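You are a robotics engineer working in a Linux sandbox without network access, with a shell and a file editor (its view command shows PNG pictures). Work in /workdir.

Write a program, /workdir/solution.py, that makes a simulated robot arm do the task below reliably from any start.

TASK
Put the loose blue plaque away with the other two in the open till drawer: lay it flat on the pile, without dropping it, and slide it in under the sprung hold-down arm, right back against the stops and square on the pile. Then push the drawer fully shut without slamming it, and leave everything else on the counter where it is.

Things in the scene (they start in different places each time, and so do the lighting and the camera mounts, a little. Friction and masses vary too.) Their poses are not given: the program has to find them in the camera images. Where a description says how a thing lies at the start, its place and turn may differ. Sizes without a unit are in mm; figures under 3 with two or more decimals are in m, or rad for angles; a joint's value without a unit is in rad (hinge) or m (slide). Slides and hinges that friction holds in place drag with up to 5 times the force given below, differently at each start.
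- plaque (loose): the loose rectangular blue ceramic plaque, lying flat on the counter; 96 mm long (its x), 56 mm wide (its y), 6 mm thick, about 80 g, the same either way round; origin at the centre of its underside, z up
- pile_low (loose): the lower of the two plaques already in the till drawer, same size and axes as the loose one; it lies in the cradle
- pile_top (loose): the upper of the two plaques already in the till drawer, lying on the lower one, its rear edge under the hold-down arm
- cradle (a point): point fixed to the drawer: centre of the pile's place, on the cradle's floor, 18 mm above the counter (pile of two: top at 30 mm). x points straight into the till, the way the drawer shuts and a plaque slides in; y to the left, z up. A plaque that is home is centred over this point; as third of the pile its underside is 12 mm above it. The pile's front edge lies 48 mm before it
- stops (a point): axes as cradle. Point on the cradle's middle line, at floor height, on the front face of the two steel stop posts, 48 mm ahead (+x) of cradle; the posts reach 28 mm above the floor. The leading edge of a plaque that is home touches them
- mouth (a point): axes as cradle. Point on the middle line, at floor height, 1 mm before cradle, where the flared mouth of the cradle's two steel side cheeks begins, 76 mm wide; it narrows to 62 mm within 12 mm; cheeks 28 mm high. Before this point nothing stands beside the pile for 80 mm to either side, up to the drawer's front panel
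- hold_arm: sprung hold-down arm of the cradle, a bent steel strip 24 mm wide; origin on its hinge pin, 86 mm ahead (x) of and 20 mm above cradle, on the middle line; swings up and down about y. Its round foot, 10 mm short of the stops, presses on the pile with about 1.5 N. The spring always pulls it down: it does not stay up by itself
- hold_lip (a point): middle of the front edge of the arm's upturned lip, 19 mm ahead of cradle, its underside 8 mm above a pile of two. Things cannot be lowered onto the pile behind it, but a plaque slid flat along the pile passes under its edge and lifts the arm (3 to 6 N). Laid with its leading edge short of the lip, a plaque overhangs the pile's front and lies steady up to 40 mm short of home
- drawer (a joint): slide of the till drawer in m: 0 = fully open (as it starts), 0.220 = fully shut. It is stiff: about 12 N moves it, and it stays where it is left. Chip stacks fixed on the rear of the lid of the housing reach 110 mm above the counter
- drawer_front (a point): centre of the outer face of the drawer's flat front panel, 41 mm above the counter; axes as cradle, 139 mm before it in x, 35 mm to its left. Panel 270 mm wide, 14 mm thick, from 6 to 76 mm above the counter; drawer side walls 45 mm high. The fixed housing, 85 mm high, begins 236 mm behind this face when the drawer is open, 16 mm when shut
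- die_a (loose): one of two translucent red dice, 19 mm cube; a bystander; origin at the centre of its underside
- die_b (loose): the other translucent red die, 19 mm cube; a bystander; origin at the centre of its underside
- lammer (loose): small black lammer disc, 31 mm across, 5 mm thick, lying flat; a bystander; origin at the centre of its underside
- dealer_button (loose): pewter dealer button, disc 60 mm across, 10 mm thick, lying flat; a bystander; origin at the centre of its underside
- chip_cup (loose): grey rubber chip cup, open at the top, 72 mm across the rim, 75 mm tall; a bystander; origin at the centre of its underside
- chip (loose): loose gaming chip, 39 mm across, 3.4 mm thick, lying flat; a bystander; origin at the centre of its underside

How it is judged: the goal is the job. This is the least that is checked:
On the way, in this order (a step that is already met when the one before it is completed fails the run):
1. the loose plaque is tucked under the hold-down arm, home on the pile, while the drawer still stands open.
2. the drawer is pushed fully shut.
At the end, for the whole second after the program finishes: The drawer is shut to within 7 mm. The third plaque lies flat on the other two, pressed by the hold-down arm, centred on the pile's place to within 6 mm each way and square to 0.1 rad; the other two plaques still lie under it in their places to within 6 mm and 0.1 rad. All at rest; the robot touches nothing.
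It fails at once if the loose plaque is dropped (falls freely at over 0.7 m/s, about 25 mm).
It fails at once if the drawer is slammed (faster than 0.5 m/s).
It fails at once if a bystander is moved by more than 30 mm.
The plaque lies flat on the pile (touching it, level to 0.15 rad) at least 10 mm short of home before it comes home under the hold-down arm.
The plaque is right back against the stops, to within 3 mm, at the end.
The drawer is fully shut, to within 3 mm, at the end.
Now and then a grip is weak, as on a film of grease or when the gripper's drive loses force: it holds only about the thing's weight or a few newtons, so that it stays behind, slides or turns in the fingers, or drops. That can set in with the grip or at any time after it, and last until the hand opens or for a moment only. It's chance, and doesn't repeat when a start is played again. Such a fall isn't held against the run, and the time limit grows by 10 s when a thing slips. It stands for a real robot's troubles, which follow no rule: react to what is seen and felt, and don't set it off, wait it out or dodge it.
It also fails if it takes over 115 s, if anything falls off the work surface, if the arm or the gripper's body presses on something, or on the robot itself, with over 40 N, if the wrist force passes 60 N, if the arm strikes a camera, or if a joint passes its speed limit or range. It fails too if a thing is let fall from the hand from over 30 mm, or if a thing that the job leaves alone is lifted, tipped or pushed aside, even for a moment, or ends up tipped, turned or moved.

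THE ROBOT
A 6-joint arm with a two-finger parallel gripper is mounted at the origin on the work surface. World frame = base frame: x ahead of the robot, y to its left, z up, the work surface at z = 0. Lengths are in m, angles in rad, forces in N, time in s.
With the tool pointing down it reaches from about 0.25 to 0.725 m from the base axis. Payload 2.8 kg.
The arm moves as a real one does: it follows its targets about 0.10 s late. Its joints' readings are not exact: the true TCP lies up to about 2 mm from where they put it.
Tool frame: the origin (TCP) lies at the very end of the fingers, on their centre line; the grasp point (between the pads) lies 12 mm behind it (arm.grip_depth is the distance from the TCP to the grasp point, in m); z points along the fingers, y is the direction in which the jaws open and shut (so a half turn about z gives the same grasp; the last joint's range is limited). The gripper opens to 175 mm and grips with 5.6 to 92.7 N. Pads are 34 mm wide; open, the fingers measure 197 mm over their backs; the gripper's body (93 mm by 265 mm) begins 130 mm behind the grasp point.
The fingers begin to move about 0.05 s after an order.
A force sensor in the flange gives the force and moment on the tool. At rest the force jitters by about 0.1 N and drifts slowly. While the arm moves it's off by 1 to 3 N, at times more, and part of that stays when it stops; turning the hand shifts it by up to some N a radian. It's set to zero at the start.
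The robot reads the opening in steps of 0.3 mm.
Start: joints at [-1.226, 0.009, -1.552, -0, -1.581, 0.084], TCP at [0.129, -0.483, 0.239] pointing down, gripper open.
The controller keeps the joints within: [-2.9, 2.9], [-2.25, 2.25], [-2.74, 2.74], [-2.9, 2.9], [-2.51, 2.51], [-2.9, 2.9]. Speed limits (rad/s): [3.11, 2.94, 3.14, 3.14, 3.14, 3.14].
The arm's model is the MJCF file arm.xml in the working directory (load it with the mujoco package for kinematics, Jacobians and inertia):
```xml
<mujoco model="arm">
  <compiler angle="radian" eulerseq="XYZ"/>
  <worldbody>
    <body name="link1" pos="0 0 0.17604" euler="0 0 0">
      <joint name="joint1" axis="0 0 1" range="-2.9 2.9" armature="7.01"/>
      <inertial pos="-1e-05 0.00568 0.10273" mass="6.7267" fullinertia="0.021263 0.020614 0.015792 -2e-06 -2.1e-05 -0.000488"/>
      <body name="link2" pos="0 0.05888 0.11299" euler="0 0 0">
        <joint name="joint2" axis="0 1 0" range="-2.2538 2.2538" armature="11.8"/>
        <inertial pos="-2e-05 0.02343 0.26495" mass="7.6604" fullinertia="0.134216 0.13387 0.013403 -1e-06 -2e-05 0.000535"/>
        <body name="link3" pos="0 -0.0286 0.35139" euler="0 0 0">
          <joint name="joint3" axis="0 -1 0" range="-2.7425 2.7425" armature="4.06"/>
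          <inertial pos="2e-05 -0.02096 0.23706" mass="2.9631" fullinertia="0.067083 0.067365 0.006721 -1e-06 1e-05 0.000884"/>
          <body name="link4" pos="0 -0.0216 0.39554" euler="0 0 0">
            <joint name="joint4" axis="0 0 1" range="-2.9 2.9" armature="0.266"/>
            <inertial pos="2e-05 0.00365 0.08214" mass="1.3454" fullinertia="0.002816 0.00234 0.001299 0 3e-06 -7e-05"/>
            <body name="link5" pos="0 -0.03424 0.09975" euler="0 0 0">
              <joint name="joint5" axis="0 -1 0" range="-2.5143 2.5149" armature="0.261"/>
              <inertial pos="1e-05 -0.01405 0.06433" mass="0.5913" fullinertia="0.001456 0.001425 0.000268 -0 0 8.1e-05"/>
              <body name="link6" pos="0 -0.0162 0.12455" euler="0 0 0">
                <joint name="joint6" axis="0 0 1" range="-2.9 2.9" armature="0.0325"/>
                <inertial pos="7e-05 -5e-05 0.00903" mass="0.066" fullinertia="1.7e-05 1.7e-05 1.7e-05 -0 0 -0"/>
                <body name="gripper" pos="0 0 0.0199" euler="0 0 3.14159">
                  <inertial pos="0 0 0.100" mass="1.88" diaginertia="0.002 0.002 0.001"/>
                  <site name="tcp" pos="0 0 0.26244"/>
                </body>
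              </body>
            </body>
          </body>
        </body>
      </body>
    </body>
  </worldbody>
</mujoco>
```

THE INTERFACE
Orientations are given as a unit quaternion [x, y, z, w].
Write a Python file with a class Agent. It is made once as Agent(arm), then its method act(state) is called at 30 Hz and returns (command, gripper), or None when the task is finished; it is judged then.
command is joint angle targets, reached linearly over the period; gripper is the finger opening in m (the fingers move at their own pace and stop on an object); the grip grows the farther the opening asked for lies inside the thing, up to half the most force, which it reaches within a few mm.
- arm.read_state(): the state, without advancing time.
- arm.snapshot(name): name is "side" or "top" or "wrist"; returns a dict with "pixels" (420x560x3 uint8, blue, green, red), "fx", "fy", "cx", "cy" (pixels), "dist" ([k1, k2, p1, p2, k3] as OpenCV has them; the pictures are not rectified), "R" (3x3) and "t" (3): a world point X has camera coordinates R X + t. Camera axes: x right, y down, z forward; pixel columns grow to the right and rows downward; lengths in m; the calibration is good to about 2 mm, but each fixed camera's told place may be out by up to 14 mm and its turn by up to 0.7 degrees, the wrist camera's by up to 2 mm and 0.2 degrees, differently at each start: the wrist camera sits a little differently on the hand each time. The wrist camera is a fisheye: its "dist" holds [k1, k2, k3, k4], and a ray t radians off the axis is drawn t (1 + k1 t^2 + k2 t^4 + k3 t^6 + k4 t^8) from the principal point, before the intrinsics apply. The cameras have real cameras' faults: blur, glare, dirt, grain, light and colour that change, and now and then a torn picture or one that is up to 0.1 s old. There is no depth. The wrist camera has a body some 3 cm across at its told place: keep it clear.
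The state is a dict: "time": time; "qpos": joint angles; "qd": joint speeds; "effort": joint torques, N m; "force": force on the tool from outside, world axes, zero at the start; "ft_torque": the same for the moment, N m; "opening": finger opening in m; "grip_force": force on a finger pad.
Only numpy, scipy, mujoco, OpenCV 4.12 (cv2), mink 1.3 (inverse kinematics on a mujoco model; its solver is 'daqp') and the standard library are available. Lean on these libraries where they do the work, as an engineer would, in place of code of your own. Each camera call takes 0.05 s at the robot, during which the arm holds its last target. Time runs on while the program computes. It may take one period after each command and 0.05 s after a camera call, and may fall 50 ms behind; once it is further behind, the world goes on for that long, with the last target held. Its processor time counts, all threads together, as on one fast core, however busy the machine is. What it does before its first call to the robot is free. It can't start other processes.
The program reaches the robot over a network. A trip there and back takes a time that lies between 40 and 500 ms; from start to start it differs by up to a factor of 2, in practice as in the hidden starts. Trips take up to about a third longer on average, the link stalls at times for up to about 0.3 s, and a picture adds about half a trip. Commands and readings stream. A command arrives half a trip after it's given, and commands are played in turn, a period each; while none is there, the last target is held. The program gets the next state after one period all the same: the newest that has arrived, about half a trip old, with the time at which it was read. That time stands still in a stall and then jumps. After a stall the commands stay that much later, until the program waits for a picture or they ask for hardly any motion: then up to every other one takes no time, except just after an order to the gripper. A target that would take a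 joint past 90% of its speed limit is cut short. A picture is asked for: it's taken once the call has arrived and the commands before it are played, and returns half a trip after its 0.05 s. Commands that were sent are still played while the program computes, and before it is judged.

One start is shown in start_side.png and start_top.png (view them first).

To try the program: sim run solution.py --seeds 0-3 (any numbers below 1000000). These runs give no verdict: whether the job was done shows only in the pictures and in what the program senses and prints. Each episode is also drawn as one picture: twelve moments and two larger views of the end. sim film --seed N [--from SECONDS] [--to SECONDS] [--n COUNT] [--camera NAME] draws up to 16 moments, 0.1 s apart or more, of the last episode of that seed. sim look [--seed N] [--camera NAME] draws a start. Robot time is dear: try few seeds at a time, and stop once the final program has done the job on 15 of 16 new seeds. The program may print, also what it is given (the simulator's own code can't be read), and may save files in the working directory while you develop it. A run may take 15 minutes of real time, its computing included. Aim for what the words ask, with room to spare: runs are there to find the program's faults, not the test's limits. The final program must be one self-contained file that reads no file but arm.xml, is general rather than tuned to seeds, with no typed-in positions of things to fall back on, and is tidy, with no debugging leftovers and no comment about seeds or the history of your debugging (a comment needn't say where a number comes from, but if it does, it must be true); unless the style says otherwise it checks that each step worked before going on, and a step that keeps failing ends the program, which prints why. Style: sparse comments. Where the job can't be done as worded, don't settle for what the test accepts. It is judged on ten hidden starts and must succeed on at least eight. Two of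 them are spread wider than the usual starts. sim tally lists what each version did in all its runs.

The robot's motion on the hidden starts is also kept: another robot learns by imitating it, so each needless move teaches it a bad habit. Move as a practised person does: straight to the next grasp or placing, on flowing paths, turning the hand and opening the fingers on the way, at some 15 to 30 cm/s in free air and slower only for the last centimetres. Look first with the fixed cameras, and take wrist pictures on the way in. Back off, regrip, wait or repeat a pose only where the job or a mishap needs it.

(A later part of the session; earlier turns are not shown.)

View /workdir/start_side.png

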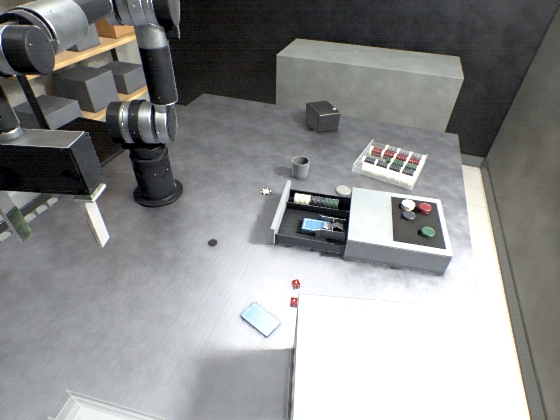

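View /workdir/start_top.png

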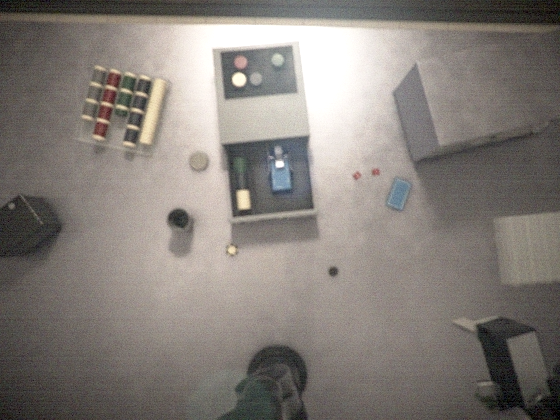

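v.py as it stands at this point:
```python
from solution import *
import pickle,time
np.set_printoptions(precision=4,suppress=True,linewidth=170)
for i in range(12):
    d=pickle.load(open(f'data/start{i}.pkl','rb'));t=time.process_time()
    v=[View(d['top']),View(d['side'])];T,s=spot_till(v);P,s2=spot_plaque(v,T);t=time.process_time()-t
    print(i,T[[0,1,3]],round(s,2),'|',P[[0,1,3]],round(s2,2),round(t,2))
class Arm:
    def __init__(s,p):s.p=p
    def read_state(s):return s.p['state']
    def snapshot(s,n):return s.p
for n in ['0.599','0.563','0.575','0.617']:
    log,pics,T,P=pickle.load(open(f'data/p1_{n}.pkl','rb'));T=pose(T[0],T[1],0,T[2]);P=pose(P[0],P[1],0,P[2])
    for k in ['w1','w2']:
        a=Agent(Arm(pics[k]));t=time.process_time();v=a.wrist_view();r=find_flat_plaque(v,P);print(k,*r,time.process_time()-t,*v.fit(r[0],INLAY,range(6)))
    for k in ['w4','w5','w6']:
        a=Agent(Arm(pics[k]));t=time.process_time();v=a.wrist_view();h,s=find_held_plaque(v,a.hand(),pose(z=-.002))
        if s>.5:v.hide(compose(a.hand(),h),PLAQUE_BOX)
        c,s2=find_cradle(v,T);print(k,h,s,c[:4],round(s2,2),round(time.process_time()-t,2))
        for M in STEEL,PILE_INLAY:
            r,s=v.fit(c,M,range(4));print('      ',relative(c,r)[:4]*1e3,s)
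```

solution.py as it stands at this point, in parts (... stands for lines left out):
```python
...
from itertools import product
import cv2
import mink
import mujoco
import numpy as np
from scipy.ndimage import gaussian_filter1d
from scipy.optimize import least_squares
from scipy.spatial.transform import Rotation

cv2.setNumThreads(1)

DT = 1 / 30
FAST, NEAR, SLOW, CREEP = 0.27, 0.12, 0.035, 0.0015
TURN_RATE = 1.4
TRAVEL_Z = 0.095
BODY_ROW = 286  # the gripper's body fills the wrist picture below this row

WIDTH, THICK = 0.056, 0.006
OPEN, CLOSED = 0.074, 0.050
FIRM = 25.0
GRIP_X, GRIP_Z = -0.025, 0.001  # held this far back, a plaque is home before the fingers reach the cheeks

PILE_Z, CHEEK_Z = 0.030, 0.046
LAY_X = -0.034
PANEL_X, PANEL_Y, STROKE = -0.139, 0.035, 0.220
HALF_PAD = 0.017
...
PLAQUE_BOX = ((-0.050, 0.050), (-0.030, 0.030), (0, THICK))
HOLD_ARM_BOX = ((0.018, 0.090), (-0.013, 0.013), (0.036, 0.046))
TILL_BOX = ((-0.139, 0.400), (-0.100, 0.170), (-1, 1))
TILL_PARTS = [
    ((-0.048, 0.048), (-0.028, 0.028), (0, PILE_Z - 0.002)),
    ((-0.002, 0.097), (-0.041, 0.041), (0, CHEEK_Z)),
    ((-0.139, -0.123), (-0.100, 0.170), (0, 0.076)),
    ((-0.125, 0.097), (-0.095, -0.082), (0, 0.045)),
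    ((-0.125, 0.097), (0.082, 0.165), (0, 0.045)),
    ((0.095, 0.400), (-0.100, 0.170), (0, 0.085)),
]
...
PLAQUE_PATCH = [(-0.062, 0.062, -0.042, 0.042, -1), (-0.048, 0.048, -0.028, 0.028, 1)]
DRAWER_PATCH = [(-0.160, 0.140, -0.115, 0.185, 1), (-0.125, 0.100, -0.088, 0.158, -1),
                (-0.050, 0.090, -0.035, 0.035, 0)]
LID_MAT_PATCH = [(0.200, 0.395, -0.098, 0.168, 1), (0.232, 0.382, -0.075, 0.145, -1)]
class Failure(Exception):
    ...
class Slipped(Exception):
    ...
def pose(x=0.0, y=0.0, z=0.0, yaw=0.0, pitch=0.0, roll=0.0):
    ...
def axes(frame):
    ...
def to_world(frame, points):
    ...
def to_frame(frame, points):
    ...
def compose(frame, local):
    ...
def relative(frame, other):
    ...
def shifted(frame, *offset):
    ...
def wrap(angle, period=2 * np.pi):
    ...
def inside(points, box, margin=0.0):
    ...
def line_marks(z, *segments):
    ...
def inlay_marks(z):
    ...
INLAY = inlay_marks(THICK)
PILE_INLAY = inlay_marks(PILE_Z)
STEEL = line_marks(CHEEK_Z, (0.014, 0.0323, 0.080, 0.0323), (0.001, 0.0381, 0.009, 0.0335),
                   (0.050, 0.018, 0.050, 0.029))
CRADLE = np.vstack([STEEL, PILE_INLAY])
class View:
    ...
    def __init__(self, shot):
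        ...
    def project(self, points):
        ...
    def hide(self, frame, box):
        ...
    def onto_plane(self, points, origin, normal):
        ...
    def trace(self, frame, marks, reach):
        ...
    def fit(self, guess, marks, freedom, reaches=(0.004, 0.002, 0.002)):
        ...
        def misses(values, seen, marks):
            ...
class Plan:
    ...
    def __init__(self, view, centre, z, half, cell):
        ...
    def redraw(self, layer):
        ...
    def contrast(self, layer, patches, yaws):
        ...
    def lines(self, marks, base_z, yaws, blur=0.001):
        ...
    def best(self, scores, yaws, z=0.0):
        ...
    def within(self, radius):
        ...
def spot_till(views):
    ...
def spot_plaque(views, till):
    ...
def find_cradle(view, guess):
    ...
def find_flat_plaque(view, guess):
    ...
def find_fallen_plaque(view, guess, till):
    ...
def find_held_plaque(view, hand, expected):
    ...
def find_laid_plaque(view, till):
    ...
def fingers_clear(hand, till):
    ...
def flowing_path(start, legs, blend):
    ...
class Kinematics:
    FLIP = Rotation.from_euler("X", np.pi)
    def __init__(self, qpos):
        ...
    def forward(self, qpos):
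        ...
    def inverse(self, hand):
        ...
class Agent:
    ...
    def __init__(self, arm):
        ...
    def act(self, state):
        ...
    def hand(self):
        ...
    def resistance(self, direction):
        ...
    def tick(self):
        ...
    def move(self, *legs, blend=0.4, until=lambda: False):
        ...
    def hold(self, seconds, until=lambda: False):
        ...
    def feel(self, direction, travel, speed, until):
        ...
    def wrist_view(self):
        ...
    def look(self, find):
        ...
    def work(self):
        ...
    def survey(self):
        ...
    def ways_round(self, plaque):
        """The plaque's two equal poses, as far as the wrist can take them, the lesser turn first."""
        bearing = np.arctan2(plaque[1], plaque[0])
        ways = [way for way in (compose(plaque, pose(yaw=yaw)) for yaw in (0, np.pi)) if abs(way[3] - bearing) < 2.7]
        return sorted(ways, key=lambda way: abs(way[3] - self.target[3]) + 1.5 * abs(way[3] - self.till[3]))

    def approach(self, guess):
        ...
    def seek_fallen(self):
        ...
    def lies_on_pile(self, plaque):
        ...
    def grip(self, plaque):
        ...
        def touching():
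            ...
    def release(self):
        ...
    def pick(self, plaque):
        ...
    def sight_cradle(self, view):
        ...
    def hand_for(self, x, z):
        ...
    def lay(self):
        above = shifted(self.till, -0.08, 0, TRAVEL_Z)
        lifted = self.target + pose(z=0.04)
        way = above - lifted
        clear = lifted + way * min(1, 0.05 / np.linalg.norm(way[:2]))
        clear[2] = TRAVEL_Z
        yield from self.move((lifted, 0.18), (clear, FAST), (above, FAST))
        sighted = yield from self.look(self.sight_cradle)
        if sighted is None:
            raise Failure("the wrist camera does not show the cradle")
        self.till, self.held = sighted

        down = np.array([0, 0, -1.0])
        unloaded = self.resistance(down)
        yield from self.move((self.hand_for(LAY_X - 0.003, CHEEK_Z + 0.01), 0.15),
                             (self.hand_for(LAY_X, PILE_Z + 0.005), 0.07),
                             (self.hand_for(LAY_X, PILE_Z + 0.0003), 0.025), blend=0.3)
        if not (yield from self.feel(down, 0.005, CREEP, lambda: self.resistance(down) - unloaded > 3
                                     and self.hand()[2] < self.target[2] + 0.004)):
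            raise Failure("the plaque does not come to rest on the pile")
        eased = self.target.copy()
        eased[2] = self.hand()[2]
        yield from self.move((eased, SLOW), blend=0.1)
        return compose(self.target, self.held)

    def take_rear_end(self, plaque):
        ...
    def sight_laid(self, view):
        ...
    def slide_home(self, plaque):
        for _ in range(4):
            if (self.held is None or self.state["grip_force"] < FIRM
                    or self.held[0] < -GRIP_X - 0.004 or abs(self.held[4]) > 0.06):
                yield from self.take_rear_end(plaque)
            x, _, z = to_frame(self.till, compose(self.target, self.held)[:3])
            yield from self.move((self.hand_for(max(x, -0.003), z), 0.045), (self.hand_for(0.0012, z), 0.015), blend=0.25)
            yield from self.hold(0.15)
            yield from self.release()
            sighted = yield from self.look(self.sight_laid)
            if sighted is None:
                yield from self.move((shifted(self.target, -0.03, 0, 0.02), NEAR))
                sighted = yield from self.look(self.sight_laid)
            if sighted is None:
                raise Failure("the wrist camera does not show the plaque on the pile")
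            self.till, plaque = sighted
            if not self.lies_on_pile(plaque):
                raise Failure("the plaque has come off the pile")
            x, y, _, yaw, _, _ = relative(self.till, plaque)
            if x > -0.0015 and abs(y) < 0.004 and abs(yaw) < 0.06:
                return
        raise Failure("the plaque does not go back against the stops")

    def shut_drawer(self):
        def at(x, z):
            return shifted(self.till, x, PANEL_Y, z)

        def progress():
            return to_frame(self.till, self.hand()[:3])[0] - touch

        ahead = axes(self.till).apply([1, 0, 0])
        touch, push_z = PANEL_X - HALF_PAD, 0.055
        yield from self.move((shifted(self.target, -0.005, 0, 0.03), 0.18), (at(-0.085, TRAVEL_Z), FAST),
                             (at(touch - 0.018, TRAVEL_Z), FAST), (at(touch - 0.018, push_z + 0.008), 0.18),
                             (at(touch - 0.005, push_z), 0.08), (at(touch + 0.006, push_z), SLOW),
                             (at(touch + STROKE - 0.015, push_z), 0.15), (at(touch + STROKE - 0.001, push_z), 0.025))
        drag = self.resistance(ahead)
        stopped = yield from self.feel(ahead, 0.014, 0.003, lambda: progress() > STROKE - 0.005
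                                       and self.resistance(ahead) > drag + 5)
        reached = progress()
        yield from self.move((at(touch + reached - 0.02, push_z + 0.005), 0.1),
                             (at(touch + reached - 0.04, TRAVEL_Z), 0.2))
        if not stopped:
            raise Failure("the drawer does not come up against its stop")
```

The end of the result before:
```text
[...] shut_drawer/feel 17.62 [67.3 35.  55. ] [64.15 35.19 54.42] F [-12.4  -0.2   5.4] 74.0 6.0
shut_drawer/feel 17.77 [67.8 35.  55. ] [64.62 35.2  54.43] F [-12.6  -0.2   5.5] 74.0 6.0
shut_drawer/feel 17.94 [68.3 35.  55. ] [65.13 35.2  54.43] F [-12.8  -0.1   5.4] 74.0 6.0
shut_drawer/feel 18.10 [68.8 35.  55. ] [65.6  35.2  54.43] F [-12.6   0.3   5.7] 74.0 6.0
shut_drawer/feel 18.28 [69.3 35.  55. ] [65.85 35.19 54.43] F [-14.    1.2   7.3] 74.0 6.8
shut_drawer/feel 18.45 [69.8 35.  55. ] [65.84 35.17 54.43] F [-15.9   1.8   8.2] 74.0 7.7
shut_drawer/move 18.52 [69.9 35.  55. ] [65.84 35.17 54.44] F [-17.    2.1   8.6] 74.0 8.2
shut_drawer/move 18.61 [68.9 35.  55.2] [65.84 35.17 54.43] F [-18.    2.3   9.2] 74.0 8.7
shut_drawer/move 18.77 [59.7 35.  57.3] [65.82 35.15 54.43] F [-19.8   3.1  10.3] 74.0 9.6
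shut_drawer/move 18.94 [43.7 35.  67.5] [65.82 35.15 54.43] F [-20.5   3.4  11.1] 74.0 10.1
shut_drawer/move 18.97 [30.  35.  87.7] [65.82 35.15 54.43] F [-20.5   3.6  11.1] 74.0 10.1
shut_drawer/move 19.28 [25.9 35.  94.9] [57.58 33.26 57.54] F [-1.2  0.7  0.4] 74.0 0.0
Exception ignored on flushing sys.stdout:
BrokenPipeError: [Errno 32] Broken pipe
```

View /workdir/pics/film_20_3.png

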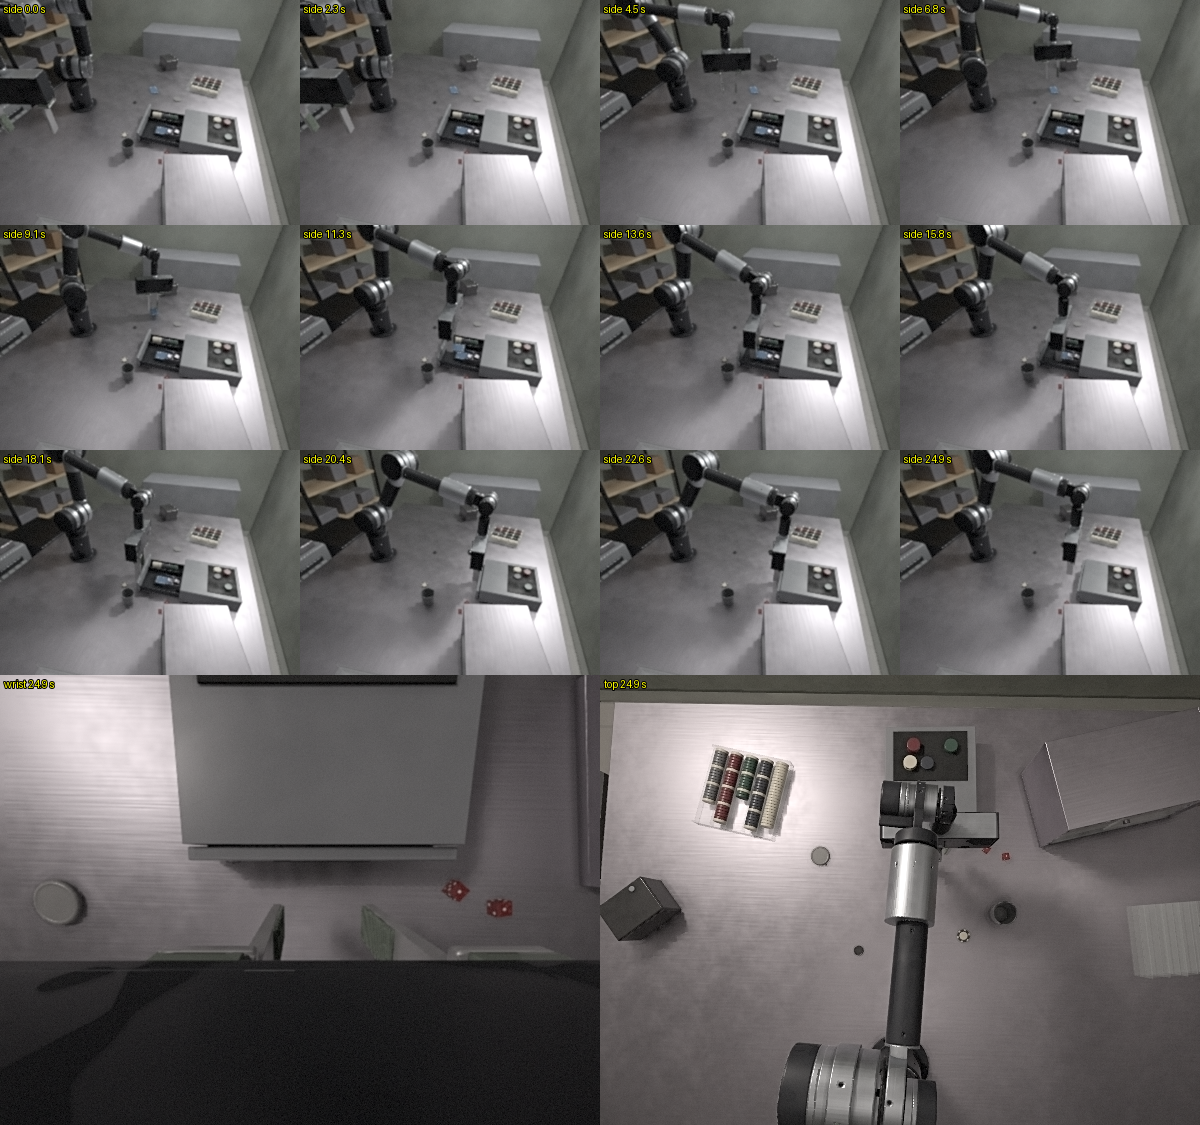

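```bash
cd /workdir; python - <<'E'
s=open('solution.py').read()
def rep(a,b):
    global s
    assert a in s,a
    s=s.replace(a,b)
rep('''TRAVEL_Z = 0.095
''','''TRAVEL_Z = 0.095
ARM_GIVE = 0.00028  # m/N that the hand yields when it pushes outward
''')
rep('''            yield from self.move((self.hand_for(max(x, -0.003), z), 0.045), (self.hand_for(0.0012, z), 0.015), blend=0.25)
''','''            # Drag bends the arm down and back, so aim a little high and a little beyond the stops.
            yield from self.move((self.hand_for(max(x, -0.003), z + 0.0006), 0.045),
                                 (self.hand_for(0.0022, z + 0.0008), 0.015), blend=0.25)
''')
rep("eased[2] = self.hand()[2]\n","eased[2] = self.hand()[2] + 0.0002\n")
rep('''        ways = [way for way in (compose(plaque, pose(yaw=yaw)) for yaw in (0, np.pi)) if abs(way[3] - bearing) < 2.7]
''','''        ways = [way for way in (compose(plaque, pose(yaw=yaw)) for yaw in (0, np.pi))
                if max(abs(way[3]), abs(way[3] - bearing)) < 2.7]
''')
s=s[:s.index("        ahead = axes(self.till).apply")]+'''        ahead = axes(self.till).apply([1, 0, 0])
        touch, push_z = PANEL_X - HALF_PAD, 0.055
        legs = [(shifted(self.target, -0.005, 0, 0.03), 0.18), (at(-0.085, TRAVEL_Z), FAST),
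                (at(touch - 0.020, TRAVEL_Z), FAST), (at(touch - 0.020, push_z + 0.008), 0.18),
                (at(touch - 0.005, push_z), 0.08), (at(touch + 0.006, push_z), SLOW),
                (at(touch + STROKE - 0.012, push_z), 0.15), (at(touch + STROKE, push_z), 0.025)]
        unloaded, drag = self.resistance(ahead), 0.0
        for goal in flowing_path(self.target, legs, 0.4):
            if 0 < progress() < STROKE - 0.01:
                drag += 0.1 * (self.resistance(ahead) - unloaded - drag)
            self.target = shifted(goal, ARM_GIVE * drag, 0, 0.35 * ARM_GIVE * drag)
            yield from self.tick()
            if strained():
                break
        stopped = yield from self.feel(ahead, 0.02, 0.005 if drag < 30 else CREEP,
                                       lambda: strained() or at_stop())
        reached = progress()
        yield from self.move((at(touch + reached - 0.02, push_z + 0.005), 0.1),
                             (at(touch + reached - 0.04, TRAVEL_Z), 0.2))
        if not stopped or reached < STROKE - 0.004:
            raise Failure("the drawer does not shut fully")
'''
rep('''        ahead = axes(self.till).apply''','''        def strained():
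            return np.linalg.norm(self.state["force"]) > 54

        def at_stop():
            return progress() > STROKE - 0.004 and self.resistance(ahead) - unloaded > drag + 4

        ahead = axes(self.till).apply''')
open('solution.py','w').write(s)
E
mkdir -p looks; time (for s in $(seq 100 169); do for c in top side; do p=$(sim look --seed $s --camera $c | awk '{print $2}'); mv $p looks/${c}_$s.png; done; done)
cat > v.py <<'E'
from solution import *
import pickle,time
np.set_printoptions(precision=3,suppress=True,linewidth=170)
D=[pickle.load(open(f'data/start{i}.pkl','rb')) for i in range(12)]
def mean(c):
    R=Rotation.from_matrix([d[c]['R'] for d in D]).mean().as_matrix();e=np.mean([View(d[c]).eye for d in D],0)
    return dict(D[0][c],R=R,t=-R@e)
o=[]
for i in range(100,170):
    ims=[cv2.imread(f'looks/{c}_{i}.png') for c in ('top','side')]
    v=[View(dict(mean(c),pixels=im)) for c,im in zip(('top','side'),ims)];T,s=spot_till(v);P,s2=spot_plaque(v,T)
    cl=[np.linalg.norm(np.maximum(np.abs(to_frame(shifted(P,x),[.677,-.44,0])[:2])-[.0465,.1325],0)) for x in(-.025,.025)]
    print(i,T[[0,1,3]],round(s,2),'|',P[[0,1,3]],round(s2,2),np.array(cl) if min(cl)<.1 else '')
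    im=ims[0]
    for F,b,z in[(T,TILL_BOX,.07),(P,PLAQUE_BOX,0)]:
        cv2.polylines(im,[cv2.convexHull(np.int32(v[0].project(to_world(F,list(product(b[0],b[1],[z]))))))],True,(0,255,0),1)
    o.append(cv2.resize(im[20:320,80:500],None,fx=.57,fy=.57,interpolation=cv2.INTER_AREA))
cv2.imwrite('pics/a.png',np.vstack([np.hstack(o[r*7:r*7+7]) for r in range(10)]))
E
python v.py
```

View /workdir/pics/a.png

```text
100 [ 0.622 -0.068 -0.1  ] 0.7 | [0.479 0.369 0.698] 0.46 
101 [ 0.63  -0.004  0.   ] 0.58 | [0.497 0.315 0.   ] 0.47 
102 [ 0.598 -0.068 -0.05 ] 0.54 | [0.431 0.375 2.269] 0.48 
103 [ 0.622 -0.092  0.1  ] 0.58 | [ 0.533 -0.369  0.175] 0.33 [0.108 0.058]
104 [ 0.582  0.092 -0.1  ] 0.6 | [ 0.455 -0.429  2.793] 0.11 
105 [ 0.598 -0.004  0.   ] 0.52 | [ 0.503 -0.333  0.349] 0.45 [0.109 0.062]
106 [ 0.582 -0.076  0.05 ] 0.81 | [ 0.377 -0.375  1.745] 0.49 
107 [ 0.582 -0.044  0.1  ] 0.75 | [0.377 0.309 0.524] 0.44 
108 [ 0.59   0.052 -0.05 ] 0.58 | [ 0.413 -0.423  2.967] 0.48 
109 [ 0.582  0.076 -0.05 ] 0.72 | [ 0.479 -0.375  1.047] 0.4 [0.075 0.071]
110 [0.622 0.06  0.   ] 0.61 | [0.521 0.369 2.269] 0.41 
111 [ 0.55 -0.18  0.05] 0.64 | [ 0.383 -0.381  2.618] 0.38 
112 [ 0.566 -0.004 -0.1  ] 0.48 | [ 0.497 -0.339  0.524] 0.52 [0.095 0.056]
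113 [ 0.574 -0.036  0.05 ] 0.77 | [ 0.575 -0.387  1.571] 0.33 [0.    0.032]
114 [0.59  0.012 0.05 ] 0.72 | [ 0.413 -0.477  1.745] 0.59 
115 [ 0.566 -0.028  0.15 ] 0.28 | [0.545 0.375 1.396] 0.4 
116 [ 0.63  -0.012  0.   ] 0.47 | [0.557 0.387 1.047] 0.41 
117 [ 0.606 -0.004 -0.05 ] 0.75 | [ 0.425 -0.285  1.745] 0.53 
118 [ 0.582  0.108 -0.05 ] 0.57 | [0.509 0.417 2.269] 0.23 
119 [ 0.614 -0.1   -0.1  ] 0.65 | [0.335 0.327 0.524] 0.51 
120 [ 0.598 -0.028  0.05 ] 0.72 | [0.557 0.327 0.349] 0.42 
121 [ 0.598 -0.044  0.05 ] 0.68 | [ 0.389 -0.411  2.443] 0.52 
122 [ 0.614 -0.044 -0.05 ] 0.63 | [ 0.371 -0.261  1.92 ] 0.46 
123 [ 0.598  0.036 -0.1  ] 0.58 | [0.377 0.429 0.175] 0.5 
124 [ 0.582 -0.052  0.1  ] 0.6 | [ 0.461 -0.351  2.618] 0.19 
125 [ 0.606  0.06  -0.05 ] 0.46 | [0.521 0.369 2.967] 0.2 
126 [ 0.646 -0.092  0.15 ] 0.55 | [ 0.425 -0.291  0.   ] 0.46 
127 [ 0.558 -0.052  0.1  ] 0.46 | [0.497 0.369 2.967] 0.43 
128 [ 0.622  0.004 -0.05 ] 0.67 | [ 0.557 -0.297  0.349] 0.49 [0.06  0.043]
129 [ 0.566 -0.036  0.15 ] 0.71 | [ 0.569 -0.423  2.793] 0.47 [0.036 0.086]
130 [ 0.59  -0.164 -0.05 ] 0.68 | [ 0.371 -0.405  2.269] 0.52 
131 [ 0.582 -0.036 -0.1  ] 0.67 | [0.389 0.309 0.175] 0.49 
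132 [0.606 0.028 0.15 ] 0.59 | [0.353 0.405 2.094] 0.2 
133 [ 0.59  -0.116  0.05 ] 0.69 | [ 0.389 -0.405  0.349] 0.45 
134 [0.566 0.052 0.1  ] 0.64 | [0.413 0.315 2.793] 0.36 
135 [ 0.566 -0.076  0.15 ] 0.66 | [0.335 0.261 1.047] 0.31 
136 [ 0.646 -0.06  -0.05 ] 0.61 | [0.497 0.231 0.175] 0.51 
137 [ 0.59  -0.052  0.05 ] 0.62 | [0.515 0.207 1.396] 0.46 
138 [ 0.598 -0.108  0.15 ] 0.75 | [ 0.539 -0.297  0.698] 0.42 [0.066 0.066]
139 [ 0.558 -0.052 -0.15 ] 0.55 | [0.449 0.315 2.443] 0.5 
140 [ 0.614  0.06  -0.1  ] 0.52 | [0.527 0.369 1.222] 0.39 
141 [ 0.606 -0.1   -0.1  ] 0.75 | [ 0.467 -0.399  2.967] 0.4 
142 [ 0.614 -0.06   0.15 ] 0.65 | [0.371 0.339 1.047] 0.2 
143 [0.558 0.044 0.1  ] 0.45 | [0.479 0.423 0.873] 0.46 
144 [ 0.59  -0.044 -0.1  ] 0.66 | [0.395 0.321 2.269] 0.44 
145 [ 0.598  0.036 -0.05 ] 0.68 | [0.539 0.375 1.745] 0.5 
146 [ 0.598 -0.068 -0.05 ] 0.58 | [0.443 0.351 1.222] 0.4 
147 [ 0.59  -0.108  0.   ] 0.73 | [0.341 0.219 0.524] 0.4 
148 [ 0.59  -0.084  0.05 ] 0.64 | [0.461 0.375 0.175] 0.29 
149 [ 0.582 -0.068  0.05 ] 0.68 | [0.443 0.321 2.618] 0.47 
150 [ 0.558  0.116 -0.05 ] 0.46 | [0.509 0.369 2.793] 0.42 
151 [0.582 0.044 0.05 ] 0.48 | [ 0.521 -0.381  2.094] 0.43 [0.058 0.108]
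152 [0.59  0.044 0.05 ] 0.7 | [0.473 0.423 1.571] 0.51 
153 [ 0.598 -0.076  0.1  ] 0.63 | [ 0.425 -0.459  2.269] 0.43 
154 [ 0.606 -0.028 -0.1  ] 0.69 | [0.479 0.333 2.094] 0.45 
155 [0.566 0.092 0.05 ] 0.69 | [ 0.539 -0.315  2.618] 0.41 
156 [ 0.606  0.02  -0.1  ] 0.54 | [0.461 0.285 1.047] 0.41 
157 [ 0.566  0.14  -0.1  ] 0.66 | [ 0.467 -0.285  1.396] 0.32 
158 [ 0.566 -0.02   0.   ] 0.48 | [0.557 0.345 0.698] 0.25 
159 [ 0.59   0.036 -0.05 ] 0.53 | [ 0.563 -0.357  2.094] 0.36 [0.057 0.107]
160 [0.622 0.076 0.   ] 0.53 | [ 0.587 -0.381  0.175] 0.33 [0.057 0.007]
161 [ 0.59  -0.028 -0.05 ] 0.54 | [0.431 0.339 2.094] 0.31 
162 [ 0.574 -0.156  0.1  ] 0.65 | [ 0.425 -0.459  2.967] 0.5 
163 [ 0.598 -0.06   0.15 ] 0.67 | [ 0.473 -0.249  2.618] 0.47 
164 [ 0.59  -0.044 -0.1  ] 0.6 | [0.383 0.435 2.269] 0.42 
165 [0.598 0.02  0.1  ] 0.42 | [ 0.473 -0.279  1.047] 0.26 
166 [ 0.55  -0.092 -0.1  ] 0.61 | [0.365 0.339 1.92 ] 0.49 
167 [ 0.542  0.044 -0.1  ] 0.69 | [ 0.491 -0.381  2.793] 0.19 
168 [ 0.55  -0.148  0.05 ] 0.57 | [ 0.503 -0.333  0.698] 0.27 [0.075 0.061]
169 [0.614 0.076 0.05 ] 0.62 | [0.527 0.327 1.396] 0.47 

real	4m19.297s
user	0m4.390s
sys	0m1.221s
```

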